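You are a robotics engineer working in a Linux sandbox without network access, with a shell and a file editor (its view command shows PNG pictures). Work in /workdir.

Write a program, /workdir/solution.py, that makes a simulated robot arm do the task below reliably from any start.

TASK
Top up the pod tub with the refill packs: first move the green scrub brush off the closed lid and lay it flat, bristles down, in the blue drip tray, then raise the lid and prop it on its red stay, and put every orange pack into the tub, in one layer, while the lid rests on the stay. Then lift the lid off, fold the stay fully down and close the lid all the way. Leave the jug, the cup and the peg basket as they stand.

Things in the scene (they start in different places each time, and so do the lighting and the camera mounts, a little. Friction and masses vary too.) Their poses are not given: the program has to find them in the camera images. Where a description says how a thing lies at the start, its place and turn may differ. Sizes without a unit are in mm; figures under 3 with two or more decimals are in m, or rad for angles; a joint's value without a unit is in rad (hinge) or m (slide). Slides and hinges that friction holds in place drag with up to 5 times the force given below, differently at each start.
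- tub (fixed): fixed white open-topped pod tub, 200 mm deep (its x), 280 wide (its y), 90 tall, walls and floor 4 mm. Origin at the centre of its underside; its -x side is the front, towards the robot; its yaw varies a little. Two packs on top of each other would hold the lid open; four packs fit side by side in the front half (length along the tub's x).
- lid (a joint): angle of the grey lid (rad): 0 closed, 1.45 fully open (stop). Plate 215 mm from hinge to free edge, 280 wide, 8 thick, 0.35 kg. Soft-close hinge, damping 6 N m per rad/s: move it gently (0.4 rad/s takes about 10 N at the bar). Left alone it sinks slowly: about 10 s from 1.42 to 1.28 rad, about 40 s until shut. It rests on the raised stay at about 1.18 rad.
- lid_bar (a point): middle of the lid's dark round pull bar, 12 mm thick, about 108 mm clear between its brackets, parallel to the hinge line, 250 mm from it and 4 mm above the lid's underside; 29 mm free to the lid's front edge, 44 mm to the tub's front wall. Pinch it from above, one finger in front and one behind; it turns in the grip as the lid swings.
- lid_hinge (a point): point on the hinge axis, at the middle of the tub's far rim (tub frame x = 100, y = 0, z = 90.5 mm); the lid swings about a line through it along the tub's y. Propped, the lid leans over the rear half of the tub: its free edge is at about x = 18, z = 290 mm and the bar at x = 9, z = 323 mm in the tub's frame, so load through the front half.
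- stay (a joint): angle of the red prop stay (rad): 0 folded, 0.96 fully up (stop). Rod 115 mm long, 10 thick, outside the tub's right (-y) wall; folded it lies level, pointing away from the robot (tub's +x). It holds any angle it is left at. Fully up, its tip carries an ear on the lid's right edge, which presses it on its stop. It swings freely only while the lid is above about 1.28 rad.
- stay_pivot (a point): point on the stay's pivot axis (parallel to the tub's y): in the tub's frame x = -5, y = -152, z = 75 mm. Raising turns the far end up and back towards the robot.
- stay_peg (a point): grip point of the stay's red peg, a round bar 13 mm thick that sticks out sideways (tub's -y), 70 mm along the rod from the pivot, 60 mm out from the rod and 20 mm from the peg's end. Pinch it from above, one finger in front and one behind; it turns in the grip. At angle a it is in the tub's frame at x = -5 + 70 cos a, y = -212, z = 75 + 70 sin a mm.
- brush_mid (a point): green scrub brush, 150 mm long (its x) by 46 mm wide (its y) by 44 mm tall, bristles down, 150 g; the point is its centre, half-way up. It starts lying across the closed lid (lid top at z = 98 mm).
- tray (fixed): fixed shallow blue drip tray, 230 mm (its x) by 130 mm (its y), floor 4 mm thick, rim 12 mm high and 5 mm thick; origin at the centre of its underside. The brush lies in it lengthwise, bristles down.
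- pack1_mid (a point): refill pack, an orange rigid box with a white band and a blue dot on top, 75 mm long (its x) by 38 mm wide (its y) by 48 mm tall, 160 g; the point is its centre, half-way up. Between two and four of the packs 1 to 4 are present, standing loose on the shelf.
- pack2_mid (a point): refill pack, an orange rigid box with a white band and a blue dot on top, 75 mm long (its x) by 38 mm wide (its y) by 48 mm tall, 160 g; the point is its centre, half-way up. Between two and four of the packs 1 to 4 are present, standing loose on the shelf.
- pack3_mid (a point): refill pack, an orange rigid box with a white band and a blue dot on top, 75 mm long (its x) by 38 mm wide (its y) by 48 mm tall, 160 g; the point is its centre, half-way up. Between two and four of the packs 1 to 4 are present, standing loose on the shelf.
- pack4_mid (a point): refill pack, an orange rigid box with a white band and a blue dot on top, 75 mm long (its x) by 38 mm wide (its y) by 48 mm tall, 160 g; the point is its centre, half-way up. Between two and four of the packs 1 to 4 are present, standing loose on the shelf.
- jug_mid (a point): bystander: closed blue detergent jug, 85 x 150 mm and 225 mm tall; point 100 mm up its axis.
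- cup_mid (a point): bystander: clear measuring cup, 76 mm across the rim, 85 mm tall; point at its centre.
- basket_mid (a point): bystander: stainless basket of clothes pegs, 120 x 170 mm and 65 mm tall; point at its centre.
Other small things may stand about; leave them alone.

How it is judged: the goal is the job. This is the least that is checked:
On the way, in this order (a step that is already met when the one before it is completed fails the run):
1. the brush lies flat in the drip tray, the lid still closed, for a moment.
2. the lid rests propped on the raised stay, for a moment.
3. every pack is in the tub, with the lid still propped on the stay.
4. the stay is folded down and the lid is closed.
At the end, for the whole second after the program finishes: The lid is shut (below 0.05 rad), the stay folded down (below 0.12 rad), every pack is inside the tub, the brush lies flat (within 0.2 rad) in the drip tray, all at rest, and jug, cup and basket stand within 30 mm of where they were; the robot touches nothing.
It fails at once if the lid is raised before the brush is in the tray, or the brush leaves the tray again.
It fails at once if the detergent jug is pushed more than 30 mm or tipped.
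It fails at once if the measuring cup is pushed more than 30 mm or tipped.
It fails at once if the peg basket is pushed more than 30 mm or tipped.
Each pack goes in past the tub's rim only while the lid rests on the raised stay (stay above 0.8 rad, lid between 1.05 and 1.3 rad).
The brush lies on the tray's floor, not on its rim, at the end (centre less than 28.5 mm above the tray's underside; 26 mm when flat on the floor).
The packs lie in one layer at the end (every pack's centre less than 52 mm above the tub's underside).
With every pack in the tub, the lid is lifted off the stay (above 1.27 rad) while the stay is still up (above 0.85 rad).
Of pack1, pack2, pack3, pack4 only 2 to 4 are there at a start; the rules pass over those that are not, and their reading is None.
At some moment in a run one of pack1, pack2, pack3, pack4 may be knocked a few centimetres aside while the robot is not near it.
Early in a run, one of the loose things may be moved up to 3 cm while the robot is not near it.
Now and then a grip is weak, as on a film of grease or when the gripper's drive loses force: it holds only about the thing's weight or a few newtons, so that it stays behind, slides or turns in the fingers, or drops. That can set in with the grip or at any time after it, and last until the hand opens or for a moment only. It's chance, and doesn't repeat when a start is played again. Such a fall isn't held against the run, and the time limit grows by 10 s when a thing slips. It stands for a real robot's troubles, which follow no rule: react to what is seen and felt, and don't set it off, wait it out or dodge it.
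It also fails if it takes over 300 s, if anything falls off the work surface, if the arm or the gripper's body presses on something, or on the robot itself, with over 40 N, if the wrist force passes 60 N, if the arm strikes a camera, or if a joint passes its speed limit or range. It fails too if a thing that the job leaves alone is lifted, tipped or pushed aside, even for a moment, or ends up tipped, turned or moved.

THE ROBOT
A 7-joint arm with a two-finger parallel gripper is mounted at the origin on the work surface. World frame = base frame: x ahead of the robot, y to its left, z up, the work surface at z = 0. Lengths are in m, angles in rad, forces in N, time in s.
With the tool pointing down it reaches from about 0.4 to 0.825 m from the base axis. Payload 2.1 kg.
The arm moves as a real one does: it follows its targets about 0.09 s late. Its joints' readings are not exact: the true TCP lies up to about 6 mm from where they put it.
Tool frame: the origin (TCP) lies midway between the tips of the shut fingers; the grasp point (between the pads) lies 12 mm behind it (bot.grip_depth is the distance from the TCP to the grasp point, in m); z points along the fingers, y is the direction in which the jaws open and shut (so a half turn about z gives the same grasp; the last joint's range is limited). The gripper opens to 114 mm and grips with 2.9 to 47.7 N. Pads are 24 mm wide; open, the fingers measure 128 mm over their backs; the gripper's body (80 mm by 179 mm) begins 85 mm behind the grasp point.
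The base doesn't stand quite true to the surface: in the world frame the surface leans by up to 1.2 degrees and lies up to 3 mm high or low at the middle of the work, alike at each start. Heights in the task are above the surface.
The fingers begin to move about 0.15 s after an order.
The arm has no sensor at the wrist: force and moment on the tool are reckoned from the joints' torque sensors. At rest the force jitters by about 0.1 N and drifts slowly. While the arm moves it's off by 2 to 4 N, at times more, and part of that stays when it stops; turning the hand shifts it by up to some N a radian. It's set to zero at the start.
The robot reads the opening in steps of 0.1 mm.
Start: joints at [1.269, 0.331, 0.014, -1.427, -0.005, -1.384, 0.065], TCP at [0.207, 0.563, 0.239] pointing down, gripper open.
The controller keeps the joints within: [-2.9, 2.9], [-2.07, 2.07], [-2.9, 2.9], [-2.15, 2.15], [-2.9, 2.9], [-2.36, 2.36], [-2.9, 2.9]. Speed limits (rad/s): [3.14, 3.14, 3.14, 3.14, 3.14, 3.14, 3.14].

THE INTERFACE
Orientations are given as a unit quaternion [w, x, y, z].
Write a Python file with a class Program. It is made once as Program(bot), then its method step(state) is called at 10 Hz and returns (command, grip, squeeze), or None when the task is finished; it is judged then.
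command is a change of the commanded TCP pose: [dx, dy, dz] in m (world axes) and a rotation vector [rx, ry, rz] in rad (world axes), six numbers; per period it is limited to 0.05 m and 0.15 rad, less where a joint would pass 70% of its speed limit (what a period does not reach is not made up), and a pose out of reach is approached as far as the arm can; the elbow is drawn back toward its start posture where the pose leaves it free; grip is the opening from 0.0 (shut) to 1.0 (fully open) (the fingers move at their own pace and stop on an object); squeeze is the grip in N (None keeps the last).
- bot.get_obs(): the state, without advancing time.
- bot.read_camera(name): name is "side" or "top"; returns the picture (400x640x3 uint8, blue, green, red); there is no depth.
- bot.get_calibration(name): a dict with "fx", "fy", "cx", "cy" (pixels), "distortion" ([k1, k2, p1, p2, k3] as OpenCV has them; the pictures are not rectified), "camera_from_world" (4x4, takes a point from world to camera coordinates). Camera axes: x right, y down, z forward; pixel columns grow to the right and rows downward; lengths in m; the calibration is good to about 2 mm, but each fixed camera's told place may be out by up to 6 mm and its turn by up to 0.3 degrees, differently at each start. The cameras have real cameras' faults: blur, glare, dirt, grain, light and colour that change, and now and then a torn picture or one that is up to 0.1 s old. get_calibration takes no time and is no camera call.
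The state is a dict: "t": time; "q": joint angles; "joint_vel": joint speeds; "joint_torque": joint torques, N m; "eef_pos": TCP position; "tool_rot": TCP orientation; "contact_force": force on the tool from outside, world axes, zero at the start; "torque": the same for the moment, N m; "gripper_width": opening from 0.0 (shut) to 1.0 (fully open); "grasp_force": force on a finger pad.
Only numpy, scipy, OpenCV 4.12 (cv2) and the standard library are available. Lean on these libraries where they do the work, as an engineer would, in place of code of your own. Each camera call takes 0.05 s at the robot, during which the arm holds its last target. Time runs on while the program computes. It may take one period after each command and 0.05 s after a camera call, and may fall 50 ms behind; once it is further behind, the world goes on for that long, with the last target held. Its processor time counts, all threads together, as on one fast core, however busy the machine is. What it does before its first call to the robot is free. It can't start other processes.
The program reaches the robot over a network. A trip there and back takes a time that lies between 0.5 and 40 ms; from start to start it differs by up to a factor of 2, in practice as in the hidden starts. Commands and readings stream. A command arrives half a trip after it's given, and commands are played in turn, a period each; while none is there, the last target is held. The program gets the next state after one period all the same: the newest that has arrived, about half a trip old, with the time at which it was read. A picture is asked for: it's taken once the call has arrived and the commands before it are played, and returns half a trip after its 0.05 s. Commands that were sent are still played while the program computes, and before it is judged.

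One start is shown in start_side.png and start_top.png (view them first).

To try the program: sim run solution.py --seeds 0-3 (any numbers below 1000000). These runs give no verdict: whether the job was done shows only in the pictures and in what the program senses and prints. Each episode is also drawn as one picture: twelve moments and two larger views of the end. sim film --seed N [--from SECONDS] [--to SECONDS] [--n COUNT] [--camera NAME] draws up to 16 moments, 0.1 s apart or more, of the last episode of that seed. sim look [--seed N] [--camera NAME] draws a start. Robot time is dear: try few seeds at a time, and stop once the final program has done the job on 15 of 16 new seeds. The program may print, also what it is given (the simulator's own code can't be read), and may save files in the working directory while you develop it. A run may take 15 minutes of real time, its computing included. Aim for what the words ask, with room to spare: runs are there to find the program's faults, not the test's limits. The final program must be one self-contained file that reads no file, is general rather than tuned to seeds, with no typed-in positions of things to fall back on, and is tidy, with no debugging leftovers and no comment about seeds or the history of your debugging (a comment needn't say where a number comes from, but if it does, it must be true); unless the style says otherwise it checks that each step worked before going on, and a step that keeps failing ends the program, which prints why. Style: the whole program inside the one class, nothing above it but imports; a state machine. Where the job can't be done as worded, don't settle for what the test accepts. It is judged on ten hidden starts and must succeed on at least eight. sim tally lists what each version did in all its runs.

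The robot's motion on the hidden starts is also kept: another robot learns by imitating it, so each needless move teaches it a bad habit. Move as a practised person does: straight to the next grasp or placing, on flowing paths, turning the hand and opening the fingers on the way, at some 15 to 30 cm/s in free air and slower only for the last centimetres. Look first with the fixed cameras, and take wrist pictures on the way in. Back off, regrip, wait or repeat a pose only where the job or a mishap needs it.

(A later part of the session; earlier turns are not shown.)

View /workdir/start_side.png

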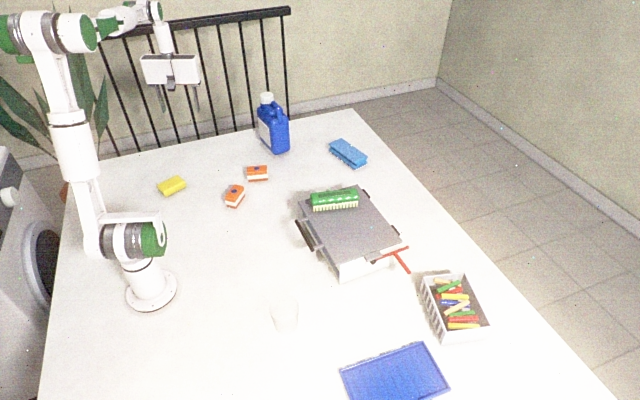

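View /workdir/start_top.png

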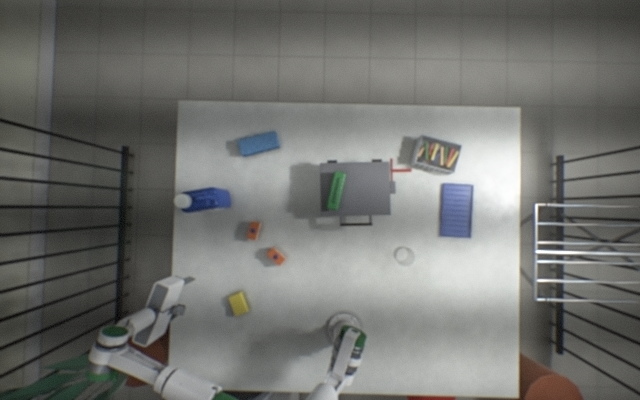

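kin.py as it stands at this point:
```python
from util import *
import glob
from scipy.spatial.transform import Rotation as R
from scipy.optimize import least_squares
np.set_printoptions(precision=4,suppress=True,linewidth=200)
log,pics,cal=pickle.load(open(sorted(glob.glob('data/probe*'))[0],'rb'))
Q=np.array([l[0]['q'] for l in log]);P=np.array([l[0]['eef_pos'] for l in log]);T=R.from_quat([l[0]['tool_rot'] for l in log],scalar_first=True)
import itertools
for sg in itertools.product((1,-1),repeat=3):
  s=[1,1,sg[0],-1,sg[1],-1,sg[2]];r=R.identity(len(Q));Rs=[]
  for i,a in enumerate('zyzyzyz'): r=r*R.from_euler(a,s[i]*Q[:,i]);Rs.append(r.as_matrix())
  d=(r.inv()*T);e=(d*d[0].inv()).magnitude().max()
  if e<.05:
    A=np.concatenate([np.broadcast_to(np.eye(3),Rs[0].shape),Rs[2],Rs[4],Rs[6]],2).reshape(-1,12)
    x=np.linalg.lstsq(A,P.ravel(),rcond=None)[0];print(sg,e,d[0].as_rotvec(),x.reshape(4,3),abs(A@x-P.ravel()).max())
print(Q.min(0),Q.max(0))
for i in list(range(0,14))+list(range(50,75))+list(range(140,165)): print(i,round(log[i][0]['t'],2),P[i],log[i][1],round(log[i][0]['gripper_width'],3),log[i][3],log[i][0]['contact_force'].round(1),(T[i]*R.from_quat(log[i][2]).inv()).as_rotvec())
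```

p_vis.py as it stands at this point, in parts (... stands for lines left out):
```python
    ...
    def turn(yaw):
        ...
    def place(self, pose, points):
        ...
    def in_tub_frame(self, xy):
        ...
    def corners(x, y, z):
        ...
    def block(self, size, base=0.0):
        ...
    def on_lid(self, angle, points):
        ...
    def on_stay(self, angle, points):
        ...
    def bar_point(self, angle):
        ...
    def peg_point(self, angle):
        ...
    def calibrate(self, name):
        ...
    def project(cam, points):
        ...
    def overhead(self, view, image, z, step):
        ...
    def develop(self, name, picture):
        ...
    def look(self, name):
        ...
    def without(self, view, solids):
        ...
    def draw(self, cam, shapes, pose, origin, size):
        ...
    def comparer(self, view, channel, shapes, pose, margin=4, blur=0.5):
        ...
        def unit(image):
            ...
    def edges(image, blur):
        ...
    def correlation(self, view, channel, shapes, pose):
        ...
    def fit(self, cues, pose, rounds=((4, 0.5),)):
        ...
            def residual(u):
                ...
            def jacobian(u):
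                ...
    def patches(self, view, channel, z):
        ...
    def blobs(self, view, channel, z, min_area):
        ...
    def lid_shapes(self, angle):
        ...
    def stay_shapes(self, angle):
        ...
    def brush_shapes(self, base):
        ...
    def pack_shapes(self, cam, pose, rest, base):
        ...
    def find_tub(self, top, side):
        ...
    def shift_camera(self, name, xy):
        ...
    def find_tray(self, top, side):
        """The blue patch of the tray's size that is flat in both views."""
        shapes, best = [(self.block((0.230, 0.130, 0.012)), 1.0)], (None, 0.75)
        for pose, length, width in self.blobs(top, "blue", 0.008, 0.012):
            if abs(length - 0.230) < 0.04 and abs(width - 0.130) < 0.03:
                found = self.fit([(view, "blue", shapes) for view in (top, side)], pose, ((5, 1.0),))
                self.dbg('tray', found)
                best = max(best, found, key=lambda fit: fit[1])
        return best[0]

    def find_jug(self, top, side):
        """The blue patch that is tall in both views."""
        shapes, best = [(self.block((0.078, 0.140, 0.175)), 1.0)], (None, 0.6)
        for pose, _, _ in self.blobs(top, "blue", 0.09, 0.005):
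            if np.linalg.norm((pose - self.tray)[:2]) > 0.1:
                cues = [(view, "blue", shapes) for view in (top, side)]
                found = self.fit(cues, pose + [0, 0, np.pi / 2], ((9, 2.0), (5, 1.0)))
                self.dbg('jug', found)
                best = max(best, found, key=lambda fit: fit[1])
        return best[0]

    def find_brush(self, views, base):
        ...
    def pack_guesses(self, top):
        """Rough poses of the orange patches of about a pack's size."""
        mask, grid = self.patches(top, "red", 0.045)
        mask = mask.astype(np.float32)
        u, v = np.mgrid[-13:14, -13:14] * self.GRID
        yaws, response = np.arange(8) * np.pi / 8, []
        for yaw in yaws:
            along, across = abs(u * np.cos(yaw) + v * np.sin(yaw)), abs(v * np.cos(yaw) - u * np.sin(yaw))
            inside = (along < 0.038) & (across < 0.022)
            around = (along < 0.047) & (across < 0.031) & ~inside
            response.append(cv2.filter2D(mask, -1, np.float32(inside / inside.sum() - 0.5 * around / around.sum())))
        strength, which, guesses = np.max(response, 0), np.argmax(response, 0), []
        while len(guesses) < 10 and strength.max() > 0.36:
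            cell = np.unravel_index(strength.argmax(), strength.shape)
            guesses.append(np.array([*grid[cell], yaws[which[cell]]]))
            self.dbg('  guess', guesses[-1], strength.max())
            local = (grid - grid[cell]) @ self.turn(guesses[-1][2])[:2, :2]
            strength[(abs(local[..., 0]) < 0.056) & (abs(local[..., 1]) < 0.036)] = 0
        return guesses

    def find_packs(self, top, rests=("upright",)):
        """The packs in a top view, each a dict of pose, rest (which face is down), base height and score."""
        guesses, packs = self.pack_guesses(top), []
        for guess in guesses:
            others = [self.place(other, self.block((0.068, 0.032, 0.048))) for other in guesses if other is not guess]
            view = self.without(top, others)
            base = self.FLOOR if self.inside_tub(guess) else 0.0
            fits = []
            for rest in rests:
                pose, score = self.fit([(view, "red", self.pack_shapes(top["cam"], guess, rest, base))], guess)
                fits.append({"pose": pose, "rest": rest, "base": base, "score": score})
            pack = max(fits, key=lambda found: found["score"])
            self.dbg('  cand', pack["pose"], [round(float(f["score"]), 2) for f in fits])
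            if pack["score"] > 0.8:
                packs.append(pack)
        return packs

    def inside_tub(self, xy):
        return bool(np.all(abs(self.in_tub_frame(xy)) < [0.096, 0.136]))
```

```bash
cd /workdir; cat >> kin.py <<'E'
W=P-.328*T.as_matrix()[:,:,2]-[0,0,.179];d2=(W**2).sum(1);A=np.c_[np.ones(len(Q)),np.cos(Q[:,3]),np.sin(Q[:,3])];x=np.linalg.lstsq(A,d2,rcond=None)[0];print('FIT',x,abs(A@x-d2).max(),[np.sqrt(x@[1,np.cos(a),np.sin(a)]) for a in(-2.15,-2.1,-.5)])
E
python3 kin.py | grep FIT
cat > p_init.py <<'E'
    # The arm and the hand.
    PERIOD = 0.1
    STROKE = 0.114
    SHOULDER, UPPER_ARM, TOOL = np.array([0.0, 0.0, 0.179]), 0.50, 0.328
    REACH = (0.46, 0.90)  # of the wrist from the shoulder
    SPEED, CREEP, ACCELERATION = 0.28, 0.03, 0.8
    METRIC = np.array([1.0, 1.0, 1.0, 0.2, 0.4])  # path length per unit of each part of a hand pose
    TRAVEL = 0.120  # what is carried, or the fingertips, pass this high: above tub, cup and basket

    LID_OPEN = 1.41
    SINK = 0.066  # a free lid sinks by SINK * cos(angle) rad/s
    TRIES = 5

    def __init__(self, bot):
        cv2.setNumThreads(1)
        self.bot = bot
        self.surface = Rotation.from_rotvec([self.SURFACE[2], -self.SURFACE[1], 0.0])
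        self.surface_origin = np.array([0.0, 0.0, self.SURFACE[0]])
        self.cams = {name: self.calibrate(name) for name in ("top", "side")}

        self.obs = None
        self.hand = None  # the commanded hand pose
        self.sent = None  # the same as the controller has it: (position, rotation) in the world
        self.speed, self.opening, self.squeeze = 0.0, self.STROKE, 15.0
        self.exit = (0.0, 0.0)  # how the hand leaves where it is: (straight length, slant)
        self.held = None  # what the fingers carry: its width and its outline in the hand's frame

        self.tub = self.tray = self.jug = self.brush = None
        self.brush_done = self.tub_felt = False
        self.lid, self.stay = (0.0, 0.0), 0.0  # the lid's (angle, at that time); the stay's angle
        self.prop_checked = False
        self.waiting, self.loaded, self.clutter, self.pack_count = [], [], [], 0
        self.job = None  # the pack in work, with its grasp and its place in the tub

        self.tries = {}
        self.states = {state.__name__: state for state in (
            self.survey, self.pick_brush, self.lay_brush, self.seek_brush, self.raise_lid, self.raise_stay,
            self.pick_pack, self.load_pack, self.seek_packs, self.fold_stay, self.close_lid, self.finish)}
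        self.running = self.survey()

    def step(self, state):
        self.obs = state
        while True:
            try:
                return next(self.running)
            except StopIteration as end:
                self.say(end.value)
                if end.value == "done":
                    return None
                self.running = self.states[end.value]()
            except self.Failure as why:
                self.say(f"giving up: {why}")
                return None

    def say(self, text):
        print(f"{self.obs['t']:5.1f} s  {text}")

    def setback(self, what):
        """Report a step that didn't work; give up if it keeps happening."""
        self.tries[what] = self.tries.get(what, 0) + 1
        if self.tries[what] >= self.TRIES:
            raise self.Failure(f"{what}, {self.TRIES} times")
        self.say(what)

E
cat > p_states.py <<'E'
    # ------------------------------------------------------------------ states

    def survey(self):
        """Find everything while the arm is out of the way."""
        top, side = (self.develop(name, np.sort([self.bot.read_camera(name) for _ in range(3)], 0)[1])
                     for name in ("top", "side"))
        self.take_over()
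        self.tub = self.find_tub(top, side)
        self.tray = self.find_tray(top, side)
        missing = "tub" if self.tub is None else "tray" if self.tray is None else None
        if not missing:
            self.jug = self.find_jug(top, side)
            pose, score = self.find_brush([top, side], self.LID_TOP)
            self.brush = {"pose": pose, "base": self.LID_TOP}
            found = self.find_packs(top, ("upright",))
            self.waiting = [pack for pack in found if pack["score"] > 0.85]
            self.pack_count = len(self.waiting)
            missing = "jug" if self.jug is None else "brush" if score < 0.75 else "packs" if self.pack_count < 2 else None
        if missing:
            self.setback(f"can't find the {missing}")
            yield from self.hold(3)
            return "survey"
        self.clutter = [pack["pose"] for pack in found if pack["score"] < 0.8]
        self.take_over()
        self.say(f"{self.pack_count} packs to load")
        return "pick_brush"

    def pick_brush(self):
        approach = dict(opening=0.080, straight=0.040, creep=0.028)
        arrived = yield from self.travel(self.brush_grasp(), until=0.17, **approach)
        if arrived:
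            # A last look on the way in, in case the brush has been moved.
            pose, score = self.find_brush([self.look("side")], self.brush["base"])
            if score > 0.8 and np.linalg.norm((pose - self.brush["pose"])[:2]) > 0.006:
                self.say("the brush has moved")
                self.brush["pose"] = pose
            arrived = yield from self.travel(self.brush_grasp(), **approach)
        if not (arrived and (yield from self.pinch(self.BRUSH[1], 20.0))):
            self.setback("missed the brush")
            return "seek_brush"
        self.take(self.brush["pose"], self.BRUSH, self.brush["base"])
        return "lay_brush"

    def lay_brush(self):
        yaw = self.nearest_yaw(self.tray, self.tray[2], self.hand[3])
        goal = np.array([*self.tray[:2], self.FLOOR + self.hand[2] - self.brush["base"] - 0.001, yaw, 0.0])
        self.brush = None
        yield from self.travel(goal, straight=0.030, creep=0.010)
        if not self.holding() or np.linalg.norm((self.hand - goal)[:3]) > 0.030:
            self.setback("the brush didn't get to the tray")
            if self.holding():
                yield from self.release(0.075)
            return "seek_brush"
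        yield from self.release(0.070)
        self.brush = {"pose": np.array([*goal[:2], yaw]), "base": self.FLOOR}
        return "raise_lid"

    def seek_brush(self):
        """After a mishap: find the brush again, stepping aside if the arm hides it."""
        self.held = self.brush = None
        yield from self.rise()
        for aside in (False, True):
            if aside:
                yield from self.step_aside(+1)
            yield from self.hold(2)
            views = [self.look("side"), self.look("top")]
            fits = [(*self.find_brush(order, base), base) for order in (views, views[::-1]) for base in (self.LID_TOP, 0.002)]
            pose, score, base = max(fits, key=lambda found: found[1])
            self.dbg('seek brush', fits)
            if score > 0.85:
                self.brush = {"pose": pose, "base": base}
                return "raise_lid" if self.brush_in_tray(views) else "pick_brush"
        self.setback("can't see the brush lying on its bristles")
        return "seek_brush"

    def raise_lid(self):
        """Open the lid far enough for the stay to swing, and leave it to sink."""
        if not (yield from self.grip_bar()):
            return "raise_lid"
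        if not self.brush_done:
            if not any(self.brush_in_tray([self.look("top")], learn=True) for _ in range(3)):
                self.setback("the brush isn't flat in the tray")
                yield from self.release(0.034)
                return "seek_brush"
            self.brush_done = True
        if not (yield from self.swing_lid(self.LID_OPEN)):
            return "raise_lid"
        return "fold_stay" if len(self.loaded) >= self.pack_count else "raise_stay"

    def raise_stay(self):
        if not (yield from self.swing_stay(self.STAY_UP)):
            return "raise_stay" if self.lid_angle(2.5) > 1.30 else "raise_lid"
        self.update_waiting()
        return "pick_pack"

    def pick_pack(self):
        if not self.waiting:
            return "seek_packs"
        self.job = job = self.plan_pack()
        pack = job["pack"]
        arrived = yield from self.travel(job["grasp"], opening=job["opening"], straight=0.035, creep=0.029,
                                         slant=job["grasp"][4], ignore=pack)
        if arrived:
            self.opening = 0.0
            yield from self.hold()
            if not (yield from self.check_prop()):
                yield from self.release(job["opening"])
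                return "raise_lid"
            self.check_loaded()
        if not (arrived and (yield from self.pinch(job["width"], 15.0))):
            self.setback("missed a pack")
            yield from self.release(job["opening"])
            return "seek_packs"
        self.take(pack["pose"], self.PACK[pack["rest"]], pack["base"])
        self.waiting = [other for other in self.waiting if other is not pack]
        return "load_pack"

    def load_pack(self):
        job = self.job
        goal, pack = job["slot"].copy(), job["pack"]
        while True:
            yield from self.travel(goal, straight=0.075, creep=0.010, slant=job["slant"])
            if not self.holding():
                self.setback("a pack slipped from the fingers")
                if self.lost_at - job["grasp"][2] < 0.040 and self.lost_near(job["grasp"]) and not pack.get("slipped"):
                    self.held = None
                    self.waiting.append(dict(pack, slipped=True))
                    return "pick_pack"
                return "seek_packs"
            if np.linalg.norm((self.hand - goal)[:3]) < 0.035:
                break
            self.setback("a pack caught on something on its way in")
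            goal[:2] += np.clip(self.tub[:2] - goal[:2], -0.012, 0.012)
            self.exit = (0.020, 0.0)
        self.loaded.append(dict(pack, pose=self.carried_pose(job), base=self.FLOOR, fresh=True))
        self.tries.pop("missed a pack", None)
        self.tries.pop("a pack slipped from the fingers", None)
        yield from self.release(job["width"] + 0.008, self.update_waiting)
        self.exit = (0.070, job["slant"])
        return "raise_lid" if len(self.loaded) >= self.pack_count else "pick_pack"

    def seek_packs(self):
        """After a mishap: step aside and take stock of the packs, in the tub and outside it."""
        self.held = None
        yield from self.step_aside(-1)
        yield from self.hold(2)
        found = sorted(self.find_packs(self.look("top"), tuple(self.PACK)), key=lambda pack: -pack["score"])
        self.waiting = [pack for pack in found if not self.inside_tub(pack["pose"]) and pack["score"] > 0.7]
        inside = [pack for pack in found if self.inside_tub(pack["pose"])]
        under_lid = [pack for pack in self.loaded if self.in_tub_frame(pack["pose"])[0] > 0.02
                     and self.distance(pack, inside) > 0.04]
        spare = self.pack_count - len(self.waiting) - len(under_lid)
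        if len(inside) < spare and self.loaded:
            # One too few in sight: the stray pack lies on one that was loaded before.
            stray = max(inside, key=lambda pack: self.distance(pack, self.loaded), default=None)
            if stray and 0.006 < self.distance(stray, self.loaded) < 0.045:
                self.setback("a pack lies on another")
                self.waiting.append(dict(stray, rest="upright", base=0.036))
                return "pick_pack"
        self.loaded = under_lid + inside[:max(spare, 0)]
        self.say(f"{len(self.loaded)} in the tub, {len(self.waiting)} outside")
        if self.waiting:
            return "pick_pack"
        if len(self.loaded) >= self.pack_count:
            return "raise_lid"
        self.setback("a pack is nowhere to be seen")
        return "seek_packs"

    def fold_stay(self):
        if not (yield from self.swing_stay(0.0)):
            return "fold_stay" if self.lid_angle(2.5) > 1.30 else "raise_lid"
        self.see_lid(["top"], 0.12)
        return "close_lid"

    def close_lid(self):
        if not (yield from self.grip_bar()):
            return "close_lid"
        if self.see_stay(["side"]) > 0.08 and self.see_stay(["side", "top"]) > 0.08:
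            self.setback("the stay isn't folded down")
            return "fold_stay" if (yield from self.swing_lid(self.LID_OPEN)) else "raise_lid"
        return "finish" if (yield from self.swing_lid(0.0)) else "close_lid"

    def finish(self):
        yield from self.rise()
        if self.see_lid(["side"], 0.3) > 0.04:
            self.setback("the lid isn't shut")
            return "close_lid"
        return "done"

    # ------------------------------------------------------------------ lid and stay

    def lid_angle(self, ahead=0.0):
        """Where the sinking lid will be in `ahead` seconds."""
        angle, then = self.lid
        sunk = np.arcsin(np.tanh(np.arctanh(np.sin(angle)) - self.SINK * (self.obs["t"] + ahead - then)))
        return max(sunk, min(angle, self.LID_PROPPED) if self.stay > 0.85 else 0.0)

    def see_lid(self, cameras, span):
        """Measure the lid's angle, within `span` of what is expected."""
        expected = self.lid_angle()
        angles = np.arange(max(expected - span, -0.04), min(expected + span, 1.47), 0.02)
        angle = self.best_angle(cameras, "dark", self.lid_shapes, angles, 0.3)
        self.dbg('see lid', cameras, angle, 'expected', expected)
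        if angle is not None:
            self.lid = (max(angle, 0.0), self.obs["t"])
        return self.lid_angle()

    def see_stay(self, cameras):
        angle = self.best_angle(cameras, "red", self.stay_shapes, np.arange(-0.1, 1.1, 0.05), 0.5)
        self.dbg('see stay', cameras, angle, 'expected', self.stay)
        if angle is not None:
            self.stay = float(np.clip(angle, 0.0, self.STAY_UP))
        return self.stay

    def check_prop(self):
        """Before the first pack goes in: see that the stay is up, and wait until the lid is all but on it."""
        if self.prop_checked:
            return True
        if self.see_stay(["side"]) < 0.85 and self.see_stay(["side", "top"]) < 0.85:
            self.setback("the stay isn't up")
            self.see_lid(["side", "top"], 0.3)
            return False
        start = self.obs["t"]
        while self.see_lid(["side"], 0.10) > self.LID_PROPPED + 0.03:
            if self.obs["t"] > start + 25:
                raise self.Failure("the lid doesn't come down on the stay")
            yield from self.hold(int(np.clip((self.lid[0] - self.LID_PROPPED - 0.025) / 0.003, 2, 15)))
        self.lid, self.prop_checked = (self.LID_PROPPED, self.obs["t"]), True
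        return True

    def grip_rod(self, point, depth, opening, thickness, creep):
        """Pinch the bar or the peg from above, and let it draw the hand to its middle."""
        goal = np.array([*point - [0.0, 0.0, depth], self.tub[2] + np.pi / 2, 0.0])
        if not (yield from self.travel(goal, opening=opening, straight=creep + 0.008, creep=creep)):
            return False
        along = self.turn(self.tub[2])[:, 0]
        self.opening, self.squeeze, self.unloaded = 0.0, 10.0, self.force()
        for _ in range(20):
            yield from self.hold()
            push, gap = (self.force() - self.unloaded) @ along, self.width() - thickness
            self.dbg('   centre', round(push, 1), round(gap * 1000, 1), round(self.obs["grasp_force"], 1), self.in_tub_frame(self.hand), v=2)
            if gap < -0.005:
                return False
            if gap < 0.0015 and self.obs["grasp_force"] > 2.0:
                return True
            if abs(push) > 3.0:
                self.hand[:3] += along * np.sign(push) * np.clip(0.2 * gap, 0.0003, 0.002)
        return False

    def grip_bar(self):
        lead = 1.2 + np.linalg.norm(self.bar_point(self.lid_angle()) - self.hand[:3]) / 0.17
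        angle = self.lid_angle(lead)
        probe = (0.0, -0.008, 0.008, 0.0, 0.0)[self.tries.get("missed the lid's bar", 0)]
        point = self.bar_point(angle) + probe * self.turn(self.tub[2])[:, 0]
        opening = 0.034 if angle < 0.7 else 0.050
        if not (yield from self.grip_rod(point, 0.013, opening, 0.012, 0.022)):
            self.setback("missed the lid's bar")
            yield from self.release(opening)
            yield from self.rise()
            self.see_lid(["side", "top"], 0.4)
            return False
        self.tries.pop("missed the lid's bar", None)
        x = self.in_tub_frame(self.hand)[0]
        self.dbg('bar felt', angle, x - self.in_tub_frame(self.bar_point(angle))[0])
        if angle > 0.7:
            angle = np.arccos((self.HINGE[0] - x) / self.BAR_RADIUS) - 0.004 / self.BAR_RADIUS
        elif not self.tub_felt:
            self.shift_scene(self.turn(self.tub[2])[:2, 0] * (x - self.in_tub_frame(self.bar_point(angle))[0]))
        self.lid, self.tub_felt = (angle, self.obs["t"]), True
        return True

    def swing_lid(self, target):
        """Take the gripped lid to an angle and let go; it sinks the last hundredths of a radian to shut."""
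        end = max(target, 0.012)
        angle, slipped = yield from self.swing(self.bar_point, self.lid[0], end, 0.45, 0.012)
        self.lid = (angle, self.obs["t"])
        yield from self.release(0.034)
        if slipped or abs(angle - end) > 0.04:
            self.setback("the lid's bar slipped" if slipped else "the lid is blocked")
            yield from self.rise()
            self.see_lid(["side", "top"], 0.3)
            return False
        return True

    def swing_stay(self, target):
        """Take the stay by its peg to one of its stops and let go."""
        # The fingertips reach only just below the peg, to stay above a basket that stands close.
        slipped = not (yield from self.grip_rod(self.peg_point(self.stay), 0.008, 0.036, 0.013, 0.016))
        self.dbg('peg felt', self.in_tub_frame(self.hand) - self.in_tub_frame(self.peg_point(self.stay)), 'lid', self.lid_angle())
        if not slipped:
            beyond = target + (0.03 if target else -0.02)
            angle, slipped = yield from self.swing(self.peg_point, self.stay, beyond, 1.2, 0.013)
            self.stay = float(np.clip(angle, 0.0, self.STAY_UP))
        done = not slipped and abs(self.stay - target) < 0.08
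        yield from self.release(0.030)
        if not done:
            self.setback("the stay didn't reach its stop")
            yield from self.rise()
            self.see_stay(["side", "top"])
            self.see_lid(["side", "top"], 0.15)
        return done

    def swing(self, point, start, end, rate, thickness):
        """Lead a gripped rod along its arc, yielding to forces across the arc. Returns (angle, slipped)."""
        offset, give, sign = self.hand[:3] - point(start), np.zeros(2), np.sign(end - start)
        sideways, radius = self.turn(self.tub[2])[:, 1], np.linalg.norm(point(0.01) - point(0.0)) / 0.01
        angle, speed, passed = start, 0.0, [start] * 3
        self.squeeze = 35.0
        while passed[-2] != end:
            left = abs(end - angle) * radius
            speed = min(rate * radius, speed + 0.04, 0.02 + np.sqrt(0.5 * max(left - 0.008, 0.0)))
            angle = end if left <= speed * self.PERIOD else angle + sign * speed * self.PERIOD / radius
            passed.append(angle)
            forward = sign * (point(angle + 0.005) - point(angle - 0.005)) / (0.01 * radius)
            across = np.array([np.cross(forward, sideways), sideways])
            load = self.force() - self.unloaded
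            strain = across @ load
            give += np.clip(0.00008 * (strain - np.clip(strain, -4.0, 4.0)), -0.0015, 0.0015)
            self.dbg('   swing', round(angle, 3), round(-load @ forward, 1), strain.round(1), (give * 1000).round(1), round(self.width() * 1000, 1), round(self.obs["grasp_force"], 1), v=2)
            if not -0.004 < self.width() - thickness < 0.010:
                return max(passed[-4] - sign * 0.012 / radius, 0.0), True
            if -load @ forward > (28.0 if radius > 0.1 else 14.0):
                self.stop()
                return passed[-3], False
            self.hand[:3] = point(angle) + offset + give @ across
            yield from self.hold()
        return end, False

    # ------------------------------------------------------------------ brush and packs

    def brush_grasp(self):
        pose = self.brush["pose"]
        laid = self.nearest_yaw(self.tray, self.tray[2], 0.0)
        yaw = self.nearest_yaw(pose, pose[2], (self.hand[3] + laid) / 2)
        return np.array([*pose[:2], self.brush["base"] + 0.018, yaw, 0.0])

    def brush_in_tray(self, views, learn=False):
        """Whether the brush lies on its bristles, clear of the tray's rim.

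        Just laid, it is where the jaws left it, which tells how far the cameras are out sideways.
        """
        pose, score = self.find_brush(views, self.FLOOR)
        self.dbg('brush check', pose, score, self.brush)
        if score < 0.88:
            return False
        outline = (self.place(pose, self.block(self.BRUSH)) - [*self.tray[:2], 0.0]) @ self.turn(self.tray[2])
        if np.any(abs(outline[:, :2]) > [0.106, 0.056]):
            return False
        if learn and self.brush.pop("fresh", False):
            self.learn_sideways(self.brush["pose"], pose, self.brush["pose"][2], 0.6)
        return True

    def learn_sideways(self, put, seen, yaw, trust):
        jaws = self.turn(yaw)[:2, 1]
        error = (put - seen)[:2] @ jaws
        self.dbg('sideways', error, jaws, 'along', (put - seen)[:2] @ self.turn(yaw)[:2, 0])
        if abs(error) < 0.014:
            self.shift_scene(trust * error * jaws)

    def shift_scene(self, xy):
        """Move all that the cameras have found, and will find, to agree with what the arm has felt."""
        for name in self.cams:
            self.shift_camera(name, xy)
        for pose in [self.tub, self.tray, self.jug] + [pack["pose"] for pack in self.waiting]:
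            pose[:2] += xy

    @staticmethod
    def distance(pack, others):
        return min((np.linalg.norm((pack["pose"] - other["pose"])[:2]) for other in others), default=np.inf)

    def refit(self, top, pack):
        """(pose, correlation) of a known pack in a new top view; the correlation is 0 if it is hidden."""
        others = [self.place(other["pose"], self.block(self.PACK[other["rest"]], other["base"]))
                  for other in self.waiting + self.loaded if other is not pack]
        shapes = self.pack_shapes(top["cam"], pack["pose"], pack["rest"], pack["base"])
        return self.fit([(self.without(top, others), "red", shapes)], pack["pose"])

    def update_waiting(self):
        """Look whether the packs outside are still where they were."""
        if not self.waiting:
            return
        top, moved = self.look("top"), []
        for pack in self.waiting:
            pose, score = self.refit(top, pack)
            self.dbg('  refit', pose - pack["pose"], score)
            pack["seen"] = score != 0.0
            if pack["seen"] and (score < 0.85 or np.linalg.norm((pose - pack["pose"])[:2]) > 0.004):
                moved.append(pack)
        if moved:
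            found = [pack for pack in self.find_packs(self.look("top"), tuple(self.PACK))
                     if pack["score"] > 0.8 and not self.inside_tub(pack["pose"])]
            self.waiting = [pack for pack in self.waiting if all(pack is not other for other in moved)]
            self.waiting += [pack for pack in found if self.distance(pack, self.waiting) > 0.03]
            self.say("a pack has moved")

    def check_loaded(self):
        """Look at the pack that was loaded last; the next ones keep clear of where it is seen."""
        for pack in self.loaded:
            if pack.pop("fresh", False):
                pose, score = self.refit(self.look("top"), pack)
                self.dbg('loaded', self.in_tub_frame(pose), score)
                if score > 0.85:
                    self.learn_sideways(pack["pose"], pose, self.tub[2], 0.6)

    def carried_pose(self, job):
        """The pose of the pack in the fingers."""
        pose, grasp = job["pack"]["pose"], job["grasp"]
        spin = self.hand[3] - grasp[3]
        return np.array([*self.hand[:2] + self.turn(spin)[:2, :2] @ (pose - grasp[:3])[:2], pose[2] + spin])

    def plan_pack(self):
        """Choose the next pack, its grasp and its place in the tub: little turning and plenty of room."""
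        options = []
        for pack, quarter, lean, slide, gap in itertools.product(
                self.waiting, range(-4, 5), (0.12, 0.25, 0.38), (0.0, -0.014, 0.014), (0.017, 0.011)):
            pose, size = pack["pose"], self.PACK[pack["rest"]]
            yaw, width = pose[2] % np.pi + quarter * np.pi / 2, size[1 - quarter % 2]
            if slide and size[quarter % 2] < 0.06:
                continue
            grasp = np.array([*self.place((*pose[:2], yaw), [slide, 0.0, pack["base"] + size[2] - 0.026]), yaw, lean])
            cost = (0.12 * (abs(yaw - self.hand[3]) + abs(yaw - self.tub[2])) + 0.5 * (width > 0.06) + 0.6 * lean
                    + 12 * abs(slide) + 0.2 * (gap < 0.015) + 0.3 * np.linalg.norm(pose[:2] - self.tub[:2])
                    + 0.5 * (not pack.get("seen", True)) - 0.5 * pack.get("slipped", False))
            options.append((cost, {"pack": pack, "grasp": grasp, "width": width, "slide": slide,
                                   "opening": width + 2 * gap}))
        boxes = {id(pack): self.obstacles(ignore=pack) for pack in self.waiting}
        best, slots = (np.inf, None), {}
        for cost, job in sorted(options, key=lambda option: option[0]):
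            if cost >= best[0]:
                break
            grasp, pack = job["grasp"], job["pack"]
            if not self.reachable(grasp[None])[0]:
                continue
            way_in = np.array([self.backed(grasp, length, grasp[4]) for length in (0.0, 0.04, 0.09)])
            room = self.clearance(way_in, self.hand_points(job["opening"]), boxes[id(pack)]).min()
            cost += 80 * max(0.015 - room, 0.0) + 300 * max(0.008 - room, 0.0)
            if room < 0.002 or cost >= best[0]:
                continue
            key = (pack["rest"], pack["base"], job["width"], grasp[4], job["slide"])
            if key not in slots:
                slots[key] = self.plan_slot(job)
            slot_cost, slot, slant = slots[key]
            if cost + slot_cost < best[0]:
                best = (cost + slot_cost, dict(job, slot=slot, slant=slant))
                self.dbg('  plan', round(cost, 2), round(slot_cost, 2), grasp, job["width"], job["opening"], job["slide"], 'room', round(room, 3), 'slot', self.in_tub_frame(slot), v=1)
        if best[1] is None:
            raise self.Failure("no pack can be gripped and put into the tub with room for the hand")
        return best[1]

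    def plan_slot(self, job):
        """(cost, hand pose, slant of the way in) of the best place in the tub for a grasp.

        Packs go side by side in the front half, far side first, so that none is carried over another.
        One held by its ends is too broad for that row and goes behind it.
        """
        pack, grasp, width = job["pack"], job["grasp"], job["width"]
        points = np.vstack([self.hand_points(width + 0.008),
                            self.outline(grasp, pack["pose"], self.PACK[pack["rest"]], pack["base"])])
        in_front = [other for other in self.loaded if self.in_tub_frame(other["pose"])[0] < 0.01]
        to_come = self.pack_count - len(self.loaded)
        wanted = (len(in_front) - (len(in_front) + to_come - 1) / 2) * 0.058
        ys = np.arange(-0.116 + width / 2, 0.1161 - width / 2, 0.004)
        broad = width > 0.06 and len(in_front) + to_come > 2
        rows = [(-0.040, 0.0, 0.8 * (broad and to_come > 1) + 2 * abs(ys - wanted)),
                (0.045, 0.22, 0.5 * (not broad) + 0.3 * abs(ys - 0.05))]
        best = (np.inf, None, None)
        for x, slant, cost in rows:
            if cost.min() >= best[0]:
                continue
            z = self.FLOOR + grasp[2] - pack["base"] - 0.001
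            slots = np.array([[*self.place(self.tub, [x + job["slide"], y, z]), self.tub[2], grasp[4]] for y in ys])
            fixed = self.stack(self.tub_boxes())
            walls = np.minimum(self.clearance(slots, points, fixed),
                               self.clearance(np.array([self.backed(slot, 0.09, slant) for slot in slots]), points, fixed))
            packs = self.clearance(slots, points, self.stack(self.pack_boxes(self.loaded))) if self.loaded else np.ones(len(ys))
            cost = cost + 40 * np.maximum(0.014 - walls, 0) + 80 * np.maximum(0.007 - packs, 0)
            cost[(walls < 0.006) | (packs < 0.002) | ~self.reachable(slots)] = np.inf
            if cost.min() < best[0]:
                best = (cost.min(), slots[cost.argmin()], slant)
        return best

    # ------------------------------------------------------------------ room for the hand

    @staticmethod
    def frames(poses):
        """Rotations whose columns are the tool's x, the jaw axis and the direction from fingertips to wrist."""
        return Rotation.from_euler("ZY", np.asarray(poses)[..., 3:5] * [1, -1])

    def backed(self, pose, length, slant):
        """A hand pose `length` higher, on a line that slants the way the hand leans."""
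        return pose + [*self.turn(pose[3]) @ [-length * np.tan(slant), 0.0, length], 0.0, 0.0]

    def reachable(self, poses):
        wrist = poses[:, :3] + self.frames(poses).apply([0.0, 0.0, self.TOOL]) - self.SHOULDER
        reach, twist = np.linalg.norm(wrist, axis=1), np.arctan2(wrist[:, 1], wrist[:, 0]) - poses[:, 3]
        return (reach > self.REACH[0]) & (reach < self.REACH[1]) & (abs(twist) < 2.6)

    @staticmethod
    def nearest_yaw(xy, yaw, wish):
        """Of a yaw and its half turns, the one nearest a wish that the last joint allows at `xy`."""
        options = yaw % np.pi + np.pi * np.arange(-2, 2)
        options = options[abs(options - np.arctan2(xy[1], xy[0])) < 2.6]
        return options[abs(options - wish).argmin()]

    def hand_points(self, opening):
        """Points on the fingers, the gripper's body with its bracket, and the wrist."""
        height, x, side, back = self.corners(np.linspace(0, 0.09, 7), (-1, 1), (-1, 1)).repeat(2, 0).T.tolist() + [np.tile([0, 1], 28)]
        height = np.array(height)
        fingers = np.stack([x * (0.012 + 0.05 * height), side * (opening / 2 + back * (0.007 + 0.05 * height)), height], 1)
        return np.vstack([fingers, self.body_points])

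    def outline(self, hand, pose, size, base):
        """Points round a box, in the frame of the hand that grips it."""
        grid = self.corners(np.linspace(-0.5, 0.5, int(size[0] / 0.015) + 1), np.linspace(-0.5, 0.5, 4), (0.0, 1.0))
        points = grid[abs(grid[:, :2]).max(1) == 0.5] * size + [0.0, 0.0, base]
        return self.frames(hand).inv().apply(self.place(pose, points) - hand[:3])

    def box(self, pose, corners):
        """(axes, centre, half sizes) of the box with these corners in a thing's frame."""
        corners = self.place(pose, corners)
        edges = corners[[4, 2, 1]] - corners[0]
        lengths = np.linalg.norm(edges, axis=1)
        return (edges / lengths[:, None]).T, corners.mean(0), lengths / 2

    def tub_boxes(self):
        parts = [self.corners(x, (-0.140, 0.140), (0.0, self.RIM)) for x in ((-0.100, -0.096), (0.096, 0.100))]
        parts += [self.corners((-0.100, 0.100), y, (0.0, self.RIM)) for y in ((-0.140, -0.136), (0.136, 0.140))]
        lid = [((0.0, 0.215), (-0.140, 0.140)), ((0.080, 0.130), (-0.163, -0.140)), ((0.244, 0.256), (-0.064, 0.064)),
               ((0.215, 0.250), (-0.064, -0.054)), ((0.215, 0.250), (0.054, 0.064))]
        for angle in {round(self.lid_angle(), 2), round(self.lid_angle(3.0), 2)}:
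            parts += [self.on_lid(angle, self.corners(r, y, (-0.002, 0.010))) for r, y in lid]
        parts += [points for points, _ in self.stay_shapes(self.stay)]
        return [self.box(self.tub, points) for points in parts]

    def pack_boxes(self, packs):
        return [self.box(pack["pose"], self.block(self.PACK[pack["rest"]], pack["base"])) for pack in packs]

    def obstacles(self, ignore=None):
        boxes = self.tub_boxes() + self.pack_boxes(pack for pack in self.waiting + self.loaded if pack is not ignore)
        boxes.append(self.box(self.jug, self.block(np.add(self.JUG, 0.008))))
        if self.brush:
            boxes.append(self.box(self.brush["pose"], self.block(self.BRUSH, self.brush["base"])))
        return self.stack(boxes)

    @staticmethod
    def stack(boxes):
        axes = np.hstack([axes for axes, _, _ in boxes])
        centres = np.concatenate([centre @ axes for axes, centre, _ in boxes])
        return np.float32(axes), np.float32(centres), np.float32(np.concatenate([half for _, _, half in boxes]))

    def clearance(self, poses, points, boxes):
        """For each hand pose, the least distance from points of the hand to the boxes."""
        axes, centres, halves = boxes
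        world = np.float32(points @ self.frames(poses).as_matrix().transpose(0, 2, 1) + poses[:, None, :3])
        beyond = np.maximum(abs(world.reshape(-1, 3) @ axes - centres) - halves, 0) ** 2
        return np.sqrt((beyond[:, 0::3] + beyond[:, 1::3] + beyond[:, 2::3]).reshape(len(poses), -1).min(1))

    def arm_shapes(self):
        """Convex solids round the arm as it stands."""
        obs = self.bot.get_obs()
        tool = self.surface.inv() * Rotation.from_quat(obs["tool_rot"], scalar_first=True)
        tip = self.surface.inv().apply(obs["eef_pos"] - self.surface_origin)
        elbow = self.SHOULDER + Rotation.from_euler("ZY", obs["q"][:2]).apply([0.0, 0.0, self.UPPER_ARM])
        wrist, cube = tip + tool.apply([0.0, 0.0, -self.TOOL]), self.corners(*[(-1, 1)] * 3)
        finger = obs["gripper_width"] * self.STROKE / 2 + 0.014
        hand = [self.corners((-0.018, 0.018), (-finger, finger), (-0.10, 0.003)),
                self.corners((-0.062, 0.030), (-0.095, 0.095), (-0.18, -0.09)),
                self.corners((-0.035, 0.035), (-0.035, 0.035), (-0.33, -0.17))]
        return [np.vstack([self.SHOULDER + 0.07 * cube, elbow + 0.07 * cube]),
                np.vstack([elbow + 0.06 * cube, wrist + 0.05 * cube])] + [tip + tool.apply(part) for part in hand]

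    # ------------------------------------------------------------------ moving

    def take_over(self):
        """Start commanding from where the arm stands."""
        self.obs = self.bot.get_obs()
        self.sent = (np.array(self.obs["eef_pos"]), Rotation.from_quat(self.obs["tool_rot"], scalar_first=True))
        x = (self.surface.inv() * self.sent[1]).as_matrix()[:, 0]
        self.hand = np.array([*self.position(), np.arctan2(x[1], x[0]), np.arcsin(x[2])])

    def position(self):
        return self.surface.inv().apply(self.obs["eef_pos"] - self.surface_origin)

    def force(self):
        return np.array(self.obs["contact_force"])

    def width(self):
        return self.obs["gripper_width"] * self.STROKE

    def holding(self):
        return self.held is not None and self.width() > self.held[0] - 0.008

    def hold(self, periods=1):
        """Command the hand pose `self.hand` and the opening `self.opening`."""
        for _ in range(periods):
            position = self.surface.apply(self.hand[:3]) + self.surface_origin
            rotation = self.surface * self.frames(self.hand) * Rotation.from_euler("x", np.pi)
            move, spin = position - self.sent[0], (rotation * self.sent[1].inv()).as_rotvec()
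            move *= 0.045 / max(np.linalg.norm(move), 0.045)
            spin *= 0.148 / max(np.linalg.norm(spin), 0.148)
            self.sent = (self.sent[0] + move, Rotation.from_rotvec(spin) * self.sent[1])
            self.trace()  # self.dbg
            yield np.r_[move, spin], min(self.opening / self.STROKE, 1.0), self.squeeze

    def stop(self):
        """Take the target back to where the hand is."""
        self.hand[:3], self.speed = self.position(), 0.0

    def pinch(self, width, squeeze):
        """Shut the fingers; whether they come to rest on something of that width."""
        self.opening, self.squeeze = 0.0, squeeze
        for _ in range(15):
            if abs(self.width() - width) < 0.004 and self.obs["grasp_force"] > min(0.5 * squeeze, 2.0):
                return True
            if self.width() < width - 0.008:
                break
            yield from self.hold()
        return abs(self.width() - width) < 0.012

    def take(self, pose, size, base):
        self.held = (self.width(), self.outline(self.hand, pose, size, base))

    def release(self, opening, meanwhile=None):
        before, start = self.width(), self.obs["t"]
        self.held, self.opening = None, opening
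        yield from self.hold()
        if meanwhile:
            meanwhile()
        while self.width() < min(before + 0.002, opening - 0.002) and self.obs["t"] < start + 1.0:
            yield from self.hold()

    def rise(self):
        """Straight up, until the fingers are clear of what they have let go."""
        yield from self.follow(self.curve([self.hand, self.backed(self.hand, max(self.exit[0], 0.010) + 0.012, self.exit[1])], []))
        self.exit = (0.0, 0.0)

    def step_aside(self, side):
        """Go to the tub's left (+1) or right (-1), out of the top camera's view of the work."""
        azimuth = np.arctan2(self.tub[1], self.tub[0]) + 0.65 * side
        goal = np.array([*self.turn(azimuth) @ [0.45, 0.0, 0.20], np.clip(self.hand[3], azimuth - 2, azimuth + 2), 0.0])
        yield from self.travel(goal)

    def travel(self, goal, opening=None, straight=0.0, creep=0.0, slant=0.0, until=0.0, ignore=None):
        """Go to a hand pose by a free path whose last part is a straight descent; whether nothing was in the way."""
        path = self.route(goal, opening or self.opening, straight, slant, ignore)
        arrived = yield from self.follow(path, opening, creep, until)
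        self.exit = (straight, slant) if self.speed == 0.0 else (0.0, 0.0)
        return arrived

    def route(self, goal, opening, straight, slant, ignore):
        """The shortest of a family of rounded paths (up, across, down) that keeps clear of everything."""
        start, (exit_length, exit_slant) = self.hand, self.exit
        points, hang = self.hand_points(opening), 0.0
        if self.held:
            points = np.vstack([self.hand_points(self.held[0]), self.held[1]])
            hang = -self.frames(start).apply(self.held[1])[:, 2].min()
        boxes, front = self.obstacles(ignore), -self.turn(self.tub[2])[:, 0]
        in_place = np.linalg.norm((goal - start)[:2]) < 0.05
        options = []
        for level, bulge, share, blend in itertools.product(
                (0.0 if in_place else self.TRAVEL + hang, 0.17, 0.22, 0.29, 0.375), (0.0, 0.06, 0.12), (0.5, 0.1, 0.9), (0.09, 0.04)):
            up = max(level - start[2], exit_length + 0.02 if exit_length else 0.0)
            down = max(level - goal[2], straight + 0.025 if straight else 0.0)
            a, b = self.backed(start, up, exit_slant), self.backed(goal, down, slant)
            via = np.r_[(a + b)[:3] / 2 + bulge * front, a[3:] + share * (b - a)[3:]]
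            corners = [start, a, via, b, goal]
            radii = [min(blend, up - exit_length), 0.2, min(blend, down - straight)]
            cost = self.lengths(np.array(corners))[-1] + 0.03 * (share != 0.5) - 0.3 * blend
            options.append((cost, corners, radii))
        best = (-np.inf, None)
        for count, (cost, corners, radii) in enumerate(sorted(options, key=lambda option: option[0])):
            path = self.curve(corners, radii)
            s = self.lengths(path)
            keep = np.unique(np.searchsorted(s, np.linspace(min(exit_length, s[-1]), s[-1], int(s[-1] / 0.02) + 2)).clip(0, len(s) - 1))
            poses, s = path[keep], s[keep]
            room = self.clearance(poses, points, boxes)
            # Near its ends the path may be as tight as they are.
            needed = np.minimum(0.018, np.minimum(room[0] + 0.15 * (s - s[0]), room[-1] + 0.15 * np.maximum(s[-1] - s - straight, 0)) - 0.003)
            spare = (room - needed).min() - 0.01 * (~self.reachable(poses)).any() - 0.02 * (room[1:-1] == 0).mean()
            if spare > best[0] + 0.001:
                best = (spare, path)
            if spare >= 0:
                break
        self.dbg('  route', count, round(float(best[0]), 4), round(self.lengths(best[1])[-1], 3), 'top', round(best[1][:, 2].max(), 3), v=1)
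        return best[1]

    def lengths(self, path):
        steps = np.diff(path, axis=0) * self.METRIC
        return np.r_[0.0, np.cumsum(np.maximum(np.linalg.norm(steps[:, :3], axis=1), np.linalg.norm(steps[:, 3:], axis=1)))]

    def curve(self, corners, radii):
        """Hand poses every 4 mm along a polygon with rounded corners."""
        sides = np.diff(self.lengths(np.array(corners))) + 1e-9
        shares = np.r_[1.0, np.full(len(sides) - 1, 0.5)], np.r_[np.full(len(sides) - 1, 0.5), 1.0]
        path, u = [corners[0]], np.linspace(0, 1, 16)[:, None]
        for i, radius in enumerate(radii):
            before, corner, after = corners[i:i + 3]
            enter = corner + (before - corner) * min(radius / sides[i], shares[0][i])
            leave = corner + (after - corner) * min(max(radius, 0.6 * self.blend_across(i, radii)) / sides[i + 1], shares[1][i + 1])
            path += list((1 - u) ** 2 * enter + 2 * u * (1 - u) * corner + u ** 2 * leave)
        path = np.array(path + [corners[-1]])
        s = self.lengths(path)
        return self.sample(path, s, np.linspace(0, s[-1], int(s[-1] / 0.004) + 3))

    @staticmethod
    def sample(path, s, at):
        return np.stack([np.interp(at, s, column) for column in path.T], 1)

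    def follow(self, path, opening=None, creep=0.0, until=0.0):
        """Run along a path, its last `creep` slowly, and stop early on a bump or a lost load. Whether it got there.

        With `until`, hand over that far from the end, still moving.
        """
        s = self.lengths(path)
        if s[-1] < 1e-4 or s[-1] <= until:
            return True
        heading = np.gradient(path[:, :3], s, axis=0)
        bend = np.linalg.norm(np.gradient(heading, s, axis=0), axis=1)
        v = np.clip(np.sqrt(1.2 * self.ACCELERATION / (bend + 1e-6)), 0.08, self.SPEED)
        v[s > s[-1] - creep - 0.002] = self.CREEP
        v[0], v[-1] = max(self.speed, 0.03), 0.02
        reach = 2 * self.ACCELERATION * abs(s[:, None] - s)
        v = np.sqrt((v ** 2 + reach).min(1))
        t = np.r_[0.0, np.cumsum(2 * np.diff(s) / (v[1:] + v[:-1]))]
        stations = np.interp(np.linspace(0, t[-1], int(np.ceil(t[-1] / self.PERIOD)) + 1)[1:], t, s)
        forces, trail = [self.force()], [self.position()] * 2
        for station, pose in zip(stations, self.sample(path, s, stations)):
            if opening and station > self.exit[0]:
                self.opening = opening
            self.hand, self.speed = pose, np.interp(station, s, v)
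            yield from self.hold()
            forces.append(self.force())
            trail.append(self.position())
            if self.held and not self.holding():
                self.lost_at, self.speed = trail[-3], 0.0
                return False
            bump = forces[-1] - np.median(forces[-7:-1], 0)
            sinking = trail[-1][2] < trail[-3][2] or s[-1] - station < creep
            if station > 0.02 and (np.linalg.norm(bump) > 15.0 or (sinking and bump[2] > 7.0)):
                self.dbg('bump', bump, self.position(), s[-1] - station)
                self.stop()
                return False
            if until and s[-1] - station < until:
                return True
        self.speed = 0.0
        return True

E
python3 - <<'E'
s=open('p_states.py').read()
s=s.replace('''            leave = corner + (after - corner) * min(max(radius, 0.6 * self.blend_across(i, radii)) / sides[i + 1], shares[1][i + 1])''','''            leave = corner + (after - corner) * min(radius_out / sides[i + 1], shares[1][i + 1])''')
s=s.replace("for i, radius in enumerate(radii):","for i, (radius_in, radius_out) in enumerate(radii):").replace("min(radius / sides[i]","min(radius_in / sides[i]")
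s=s.replace("radii = [min(blend, up - exit_length), 0.2, min(blend, down - straight)]","radii = [(min(blend, up - exit_length), blend), (0.2, 0.2), (blend, min(blend, down - straight))]")
s=s.replace('''self.lost_at - job["grasp"][2] < 0.040 and self.lost_near(job["grasp"]) and''','''np.linalg.norm(self.lost_at - job["grasp"][:3]) < 0.040 and''')
s=s.replace('''self.brush = {"pose": np.array([*goal[:2], yaw]), "base": self.FLOOR}''','''self.brush = {"pose": np.array([*goal[:2], yaw]), "base": self.FLOOR, "fresh": True}''')
a=s.index("        height, x, side, back =");b=s.index("    def outline")
s=s[:a]+'''        x, side, back, height = (part.ravel() for part in np.meshgrid([-1, 1], [-1, 1], [0, 1], np.linspace(0, 0.09, 7)))
        fingers = np.stack([x * (0.012 + 0.05 * height), side * (opening / 2 + back * (0.007 + 0.05 * height)), height], 1)
        return np.vstack([fingers, self.body_points])

    def make_body_points(self):
        body = self.corners((-0.025, 0.025), np.linspace(-0.09, 0.09, 9), np.linspace(0.096, 0.176, 4))
        ends = self.corners([0.0], (-0.09, 0.09), np.linspace(0.096, 0.176, 4))
        bracket = self.corners((-0.058, -0.040), (-0.015, 0.015), (0.094, 0.125))
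        wrist = [self.turn(angle) @ [radius, 0.0, height] for angle in np.arange(8) * np.pi / 4
                 for radius, height in ((0.03, 0.205), (0.03, 0.235), (0.035, 0.265), (0.045, 0.295), (0.05, 0.325))]
        return np.vstack([body, ends, bracket, wrist])

'''+s[b:]
s=s.replace('''"""Points on the fingers, the gripper's body with its bracket, and the wrist."""''','''"""Points all over the hand and the wrist, in the hand's frame."""''')
open('p_states.py','w').write(s)
s=open('p_init.py').read()
s=s.replace("\n        self.obs = None\n","        self.body_points = self.make_body_points()\n\n        self.obs = None\n")
s=s.replace("        self.tub = self.tray =","        self.lost_at = None  # where the hand was when it lost its load\n        self.unloaded = None  # the force reading before the fingers shut on the bar or the peg\n\n        self.tub = self.tray =").replace("hand's frame\n\n        self.lost_at","hand's frame\n        self.lost_at")
open('p_init.py','w').write(s)
s=open('p_vis.py').read()
s=s.replace('''    def find_packs(self, top, rests=("upright",)):
        """The packs in a top view, each a dict of pose, rest (which face is down), base height and score."""
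        guesses, packs = self.pack_guesses(top), []
        for guess in guesses:
''','''    def find_packs(self, top, rests):
        """What may be packs in a top view, each a dict of pose, rest (how it lies), base height and score."""
        guesses, packs = self.pack_guesses(top), []
        for guess in guesses:
            if any(np.linalg.norm((guess - other)[:2]) < 0.025 for other in self.clutter):
                continue
''').replace('''            pack = max(fits, key=lambda found: found["score"])
            self.dbg('  cand', pack["pose"], [round(float(f["score"]), 2) for f in fits])
            if pack["score"] > 0.8:
                packs.append(pack)
''','''                if score > 0.92:
                    break
            packs.append(max(fits, key=lambda found: found["score"]))
            self.dbg('  cand', packs[-1]["pose"], [round(float(f["score"]), 2) for f in fits], v=1 if len(rests) > 1 else 3)
''').replace("strength.max())\n","strength.max(), v=3)\n").replace("self.dbg('tray', found)","self.dbg('tray', found, v=3)").replace("self.dbg('jug', found)","self.dbg('jug', found, v=3)")
s=s.replace('''    def inside_tub(''','''    def best_angle(self, cameras, channel, shapes, angles, least):
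        """The angle at which a hinged part of the tub matches new pictures best; None if none matches."""
        views = [self.look(name) for name in cameras]
        scores = np.array([[self.correlation(view, channel, shapes(angle), self.tub) or 0.0 for view in views]
                           for angle in angles])
        total = scores.sum(1)
        best = total.argmax()
        self.dbg('   scores', scores[best], v=1)
        if scores[best].max() < least:
            return None
        if best in (0, len(angles) - 1):
            return angles[best]
        a, b, _ = np.polyfit(angles[best - 1:best + 2], total[best - 1:best + 2], 2)
        return -b / (2 * a)

    def inside_tub(''')
open('p_vis.py','w').write(s)
E
cat > p_dbg.py <<'E'

    def dbg(self, *a, v=0):
        np.set_printoptions(precision=3, suppress=True, linewidth=200, legacy='1.25')
        t = ' '.join('%.4f' % x if isinstance(x, (float, np.floating)) else str(x) for x in a)
        self.__dict__.setdefault('lines', []).append('%6.2f %s' % (self.obs['t'], t))
        if v < 1: print('      ', t)

    def trace(self):
        self.__dict__.setdefault('log', []).append((self.obs, self.hand.copy(), self.position(), self.opening))

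    _step, _say = step, say
    def say(self, text):
        self._say(text); self.dbg('##', text, v=9)

    def step(self, state):
        import pickle, time, traceback
        if not hasattr(self, 'pics'):
            self.pics = []
            bot, pics = self.bot, self.pics
            class B:
                get_obs = staticmethod(bot.get_obs)
                def read_camera(s, n):
                    im = bot.read_camera(n); pics.append((n, bot.get_obs(), im, {k: dict(c) for k, c in self.cams.items()}, None if self.tub is None else self.tub.copy())); return im
            self.bot = B()
        try: out = self._step(state)
        except Exception:
            print(traceback.format_exc()); out = None
        if out is None:
            name = 'data/run_%d.pkl' % (time.time() * 1000 % 1e8); print(name)
            pickle.dump(dict(log=getattr(self, 'log', []), pics=self.pics, lines=self.lines), open(name, 'wb'))
        return out
E
cat > build.sh <<'E'
cat p_head.py p_init.py p_states.py p_vis.py > /tmp/all.py
cat /tmp/all.py p_dbg.py > dev.py
grep -v 'self\.dbg' /tmp/all.py > solution.py
E
sh build.sh; python3 -c "import dev,solution"
```

```text
FIT [0.4473 0.4474 0.0103] 0.019481048508965704 [np.float64(0.4402134071471497), np.float64(0.4610148252975602), np.float64(0.9137703981263628)]
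```

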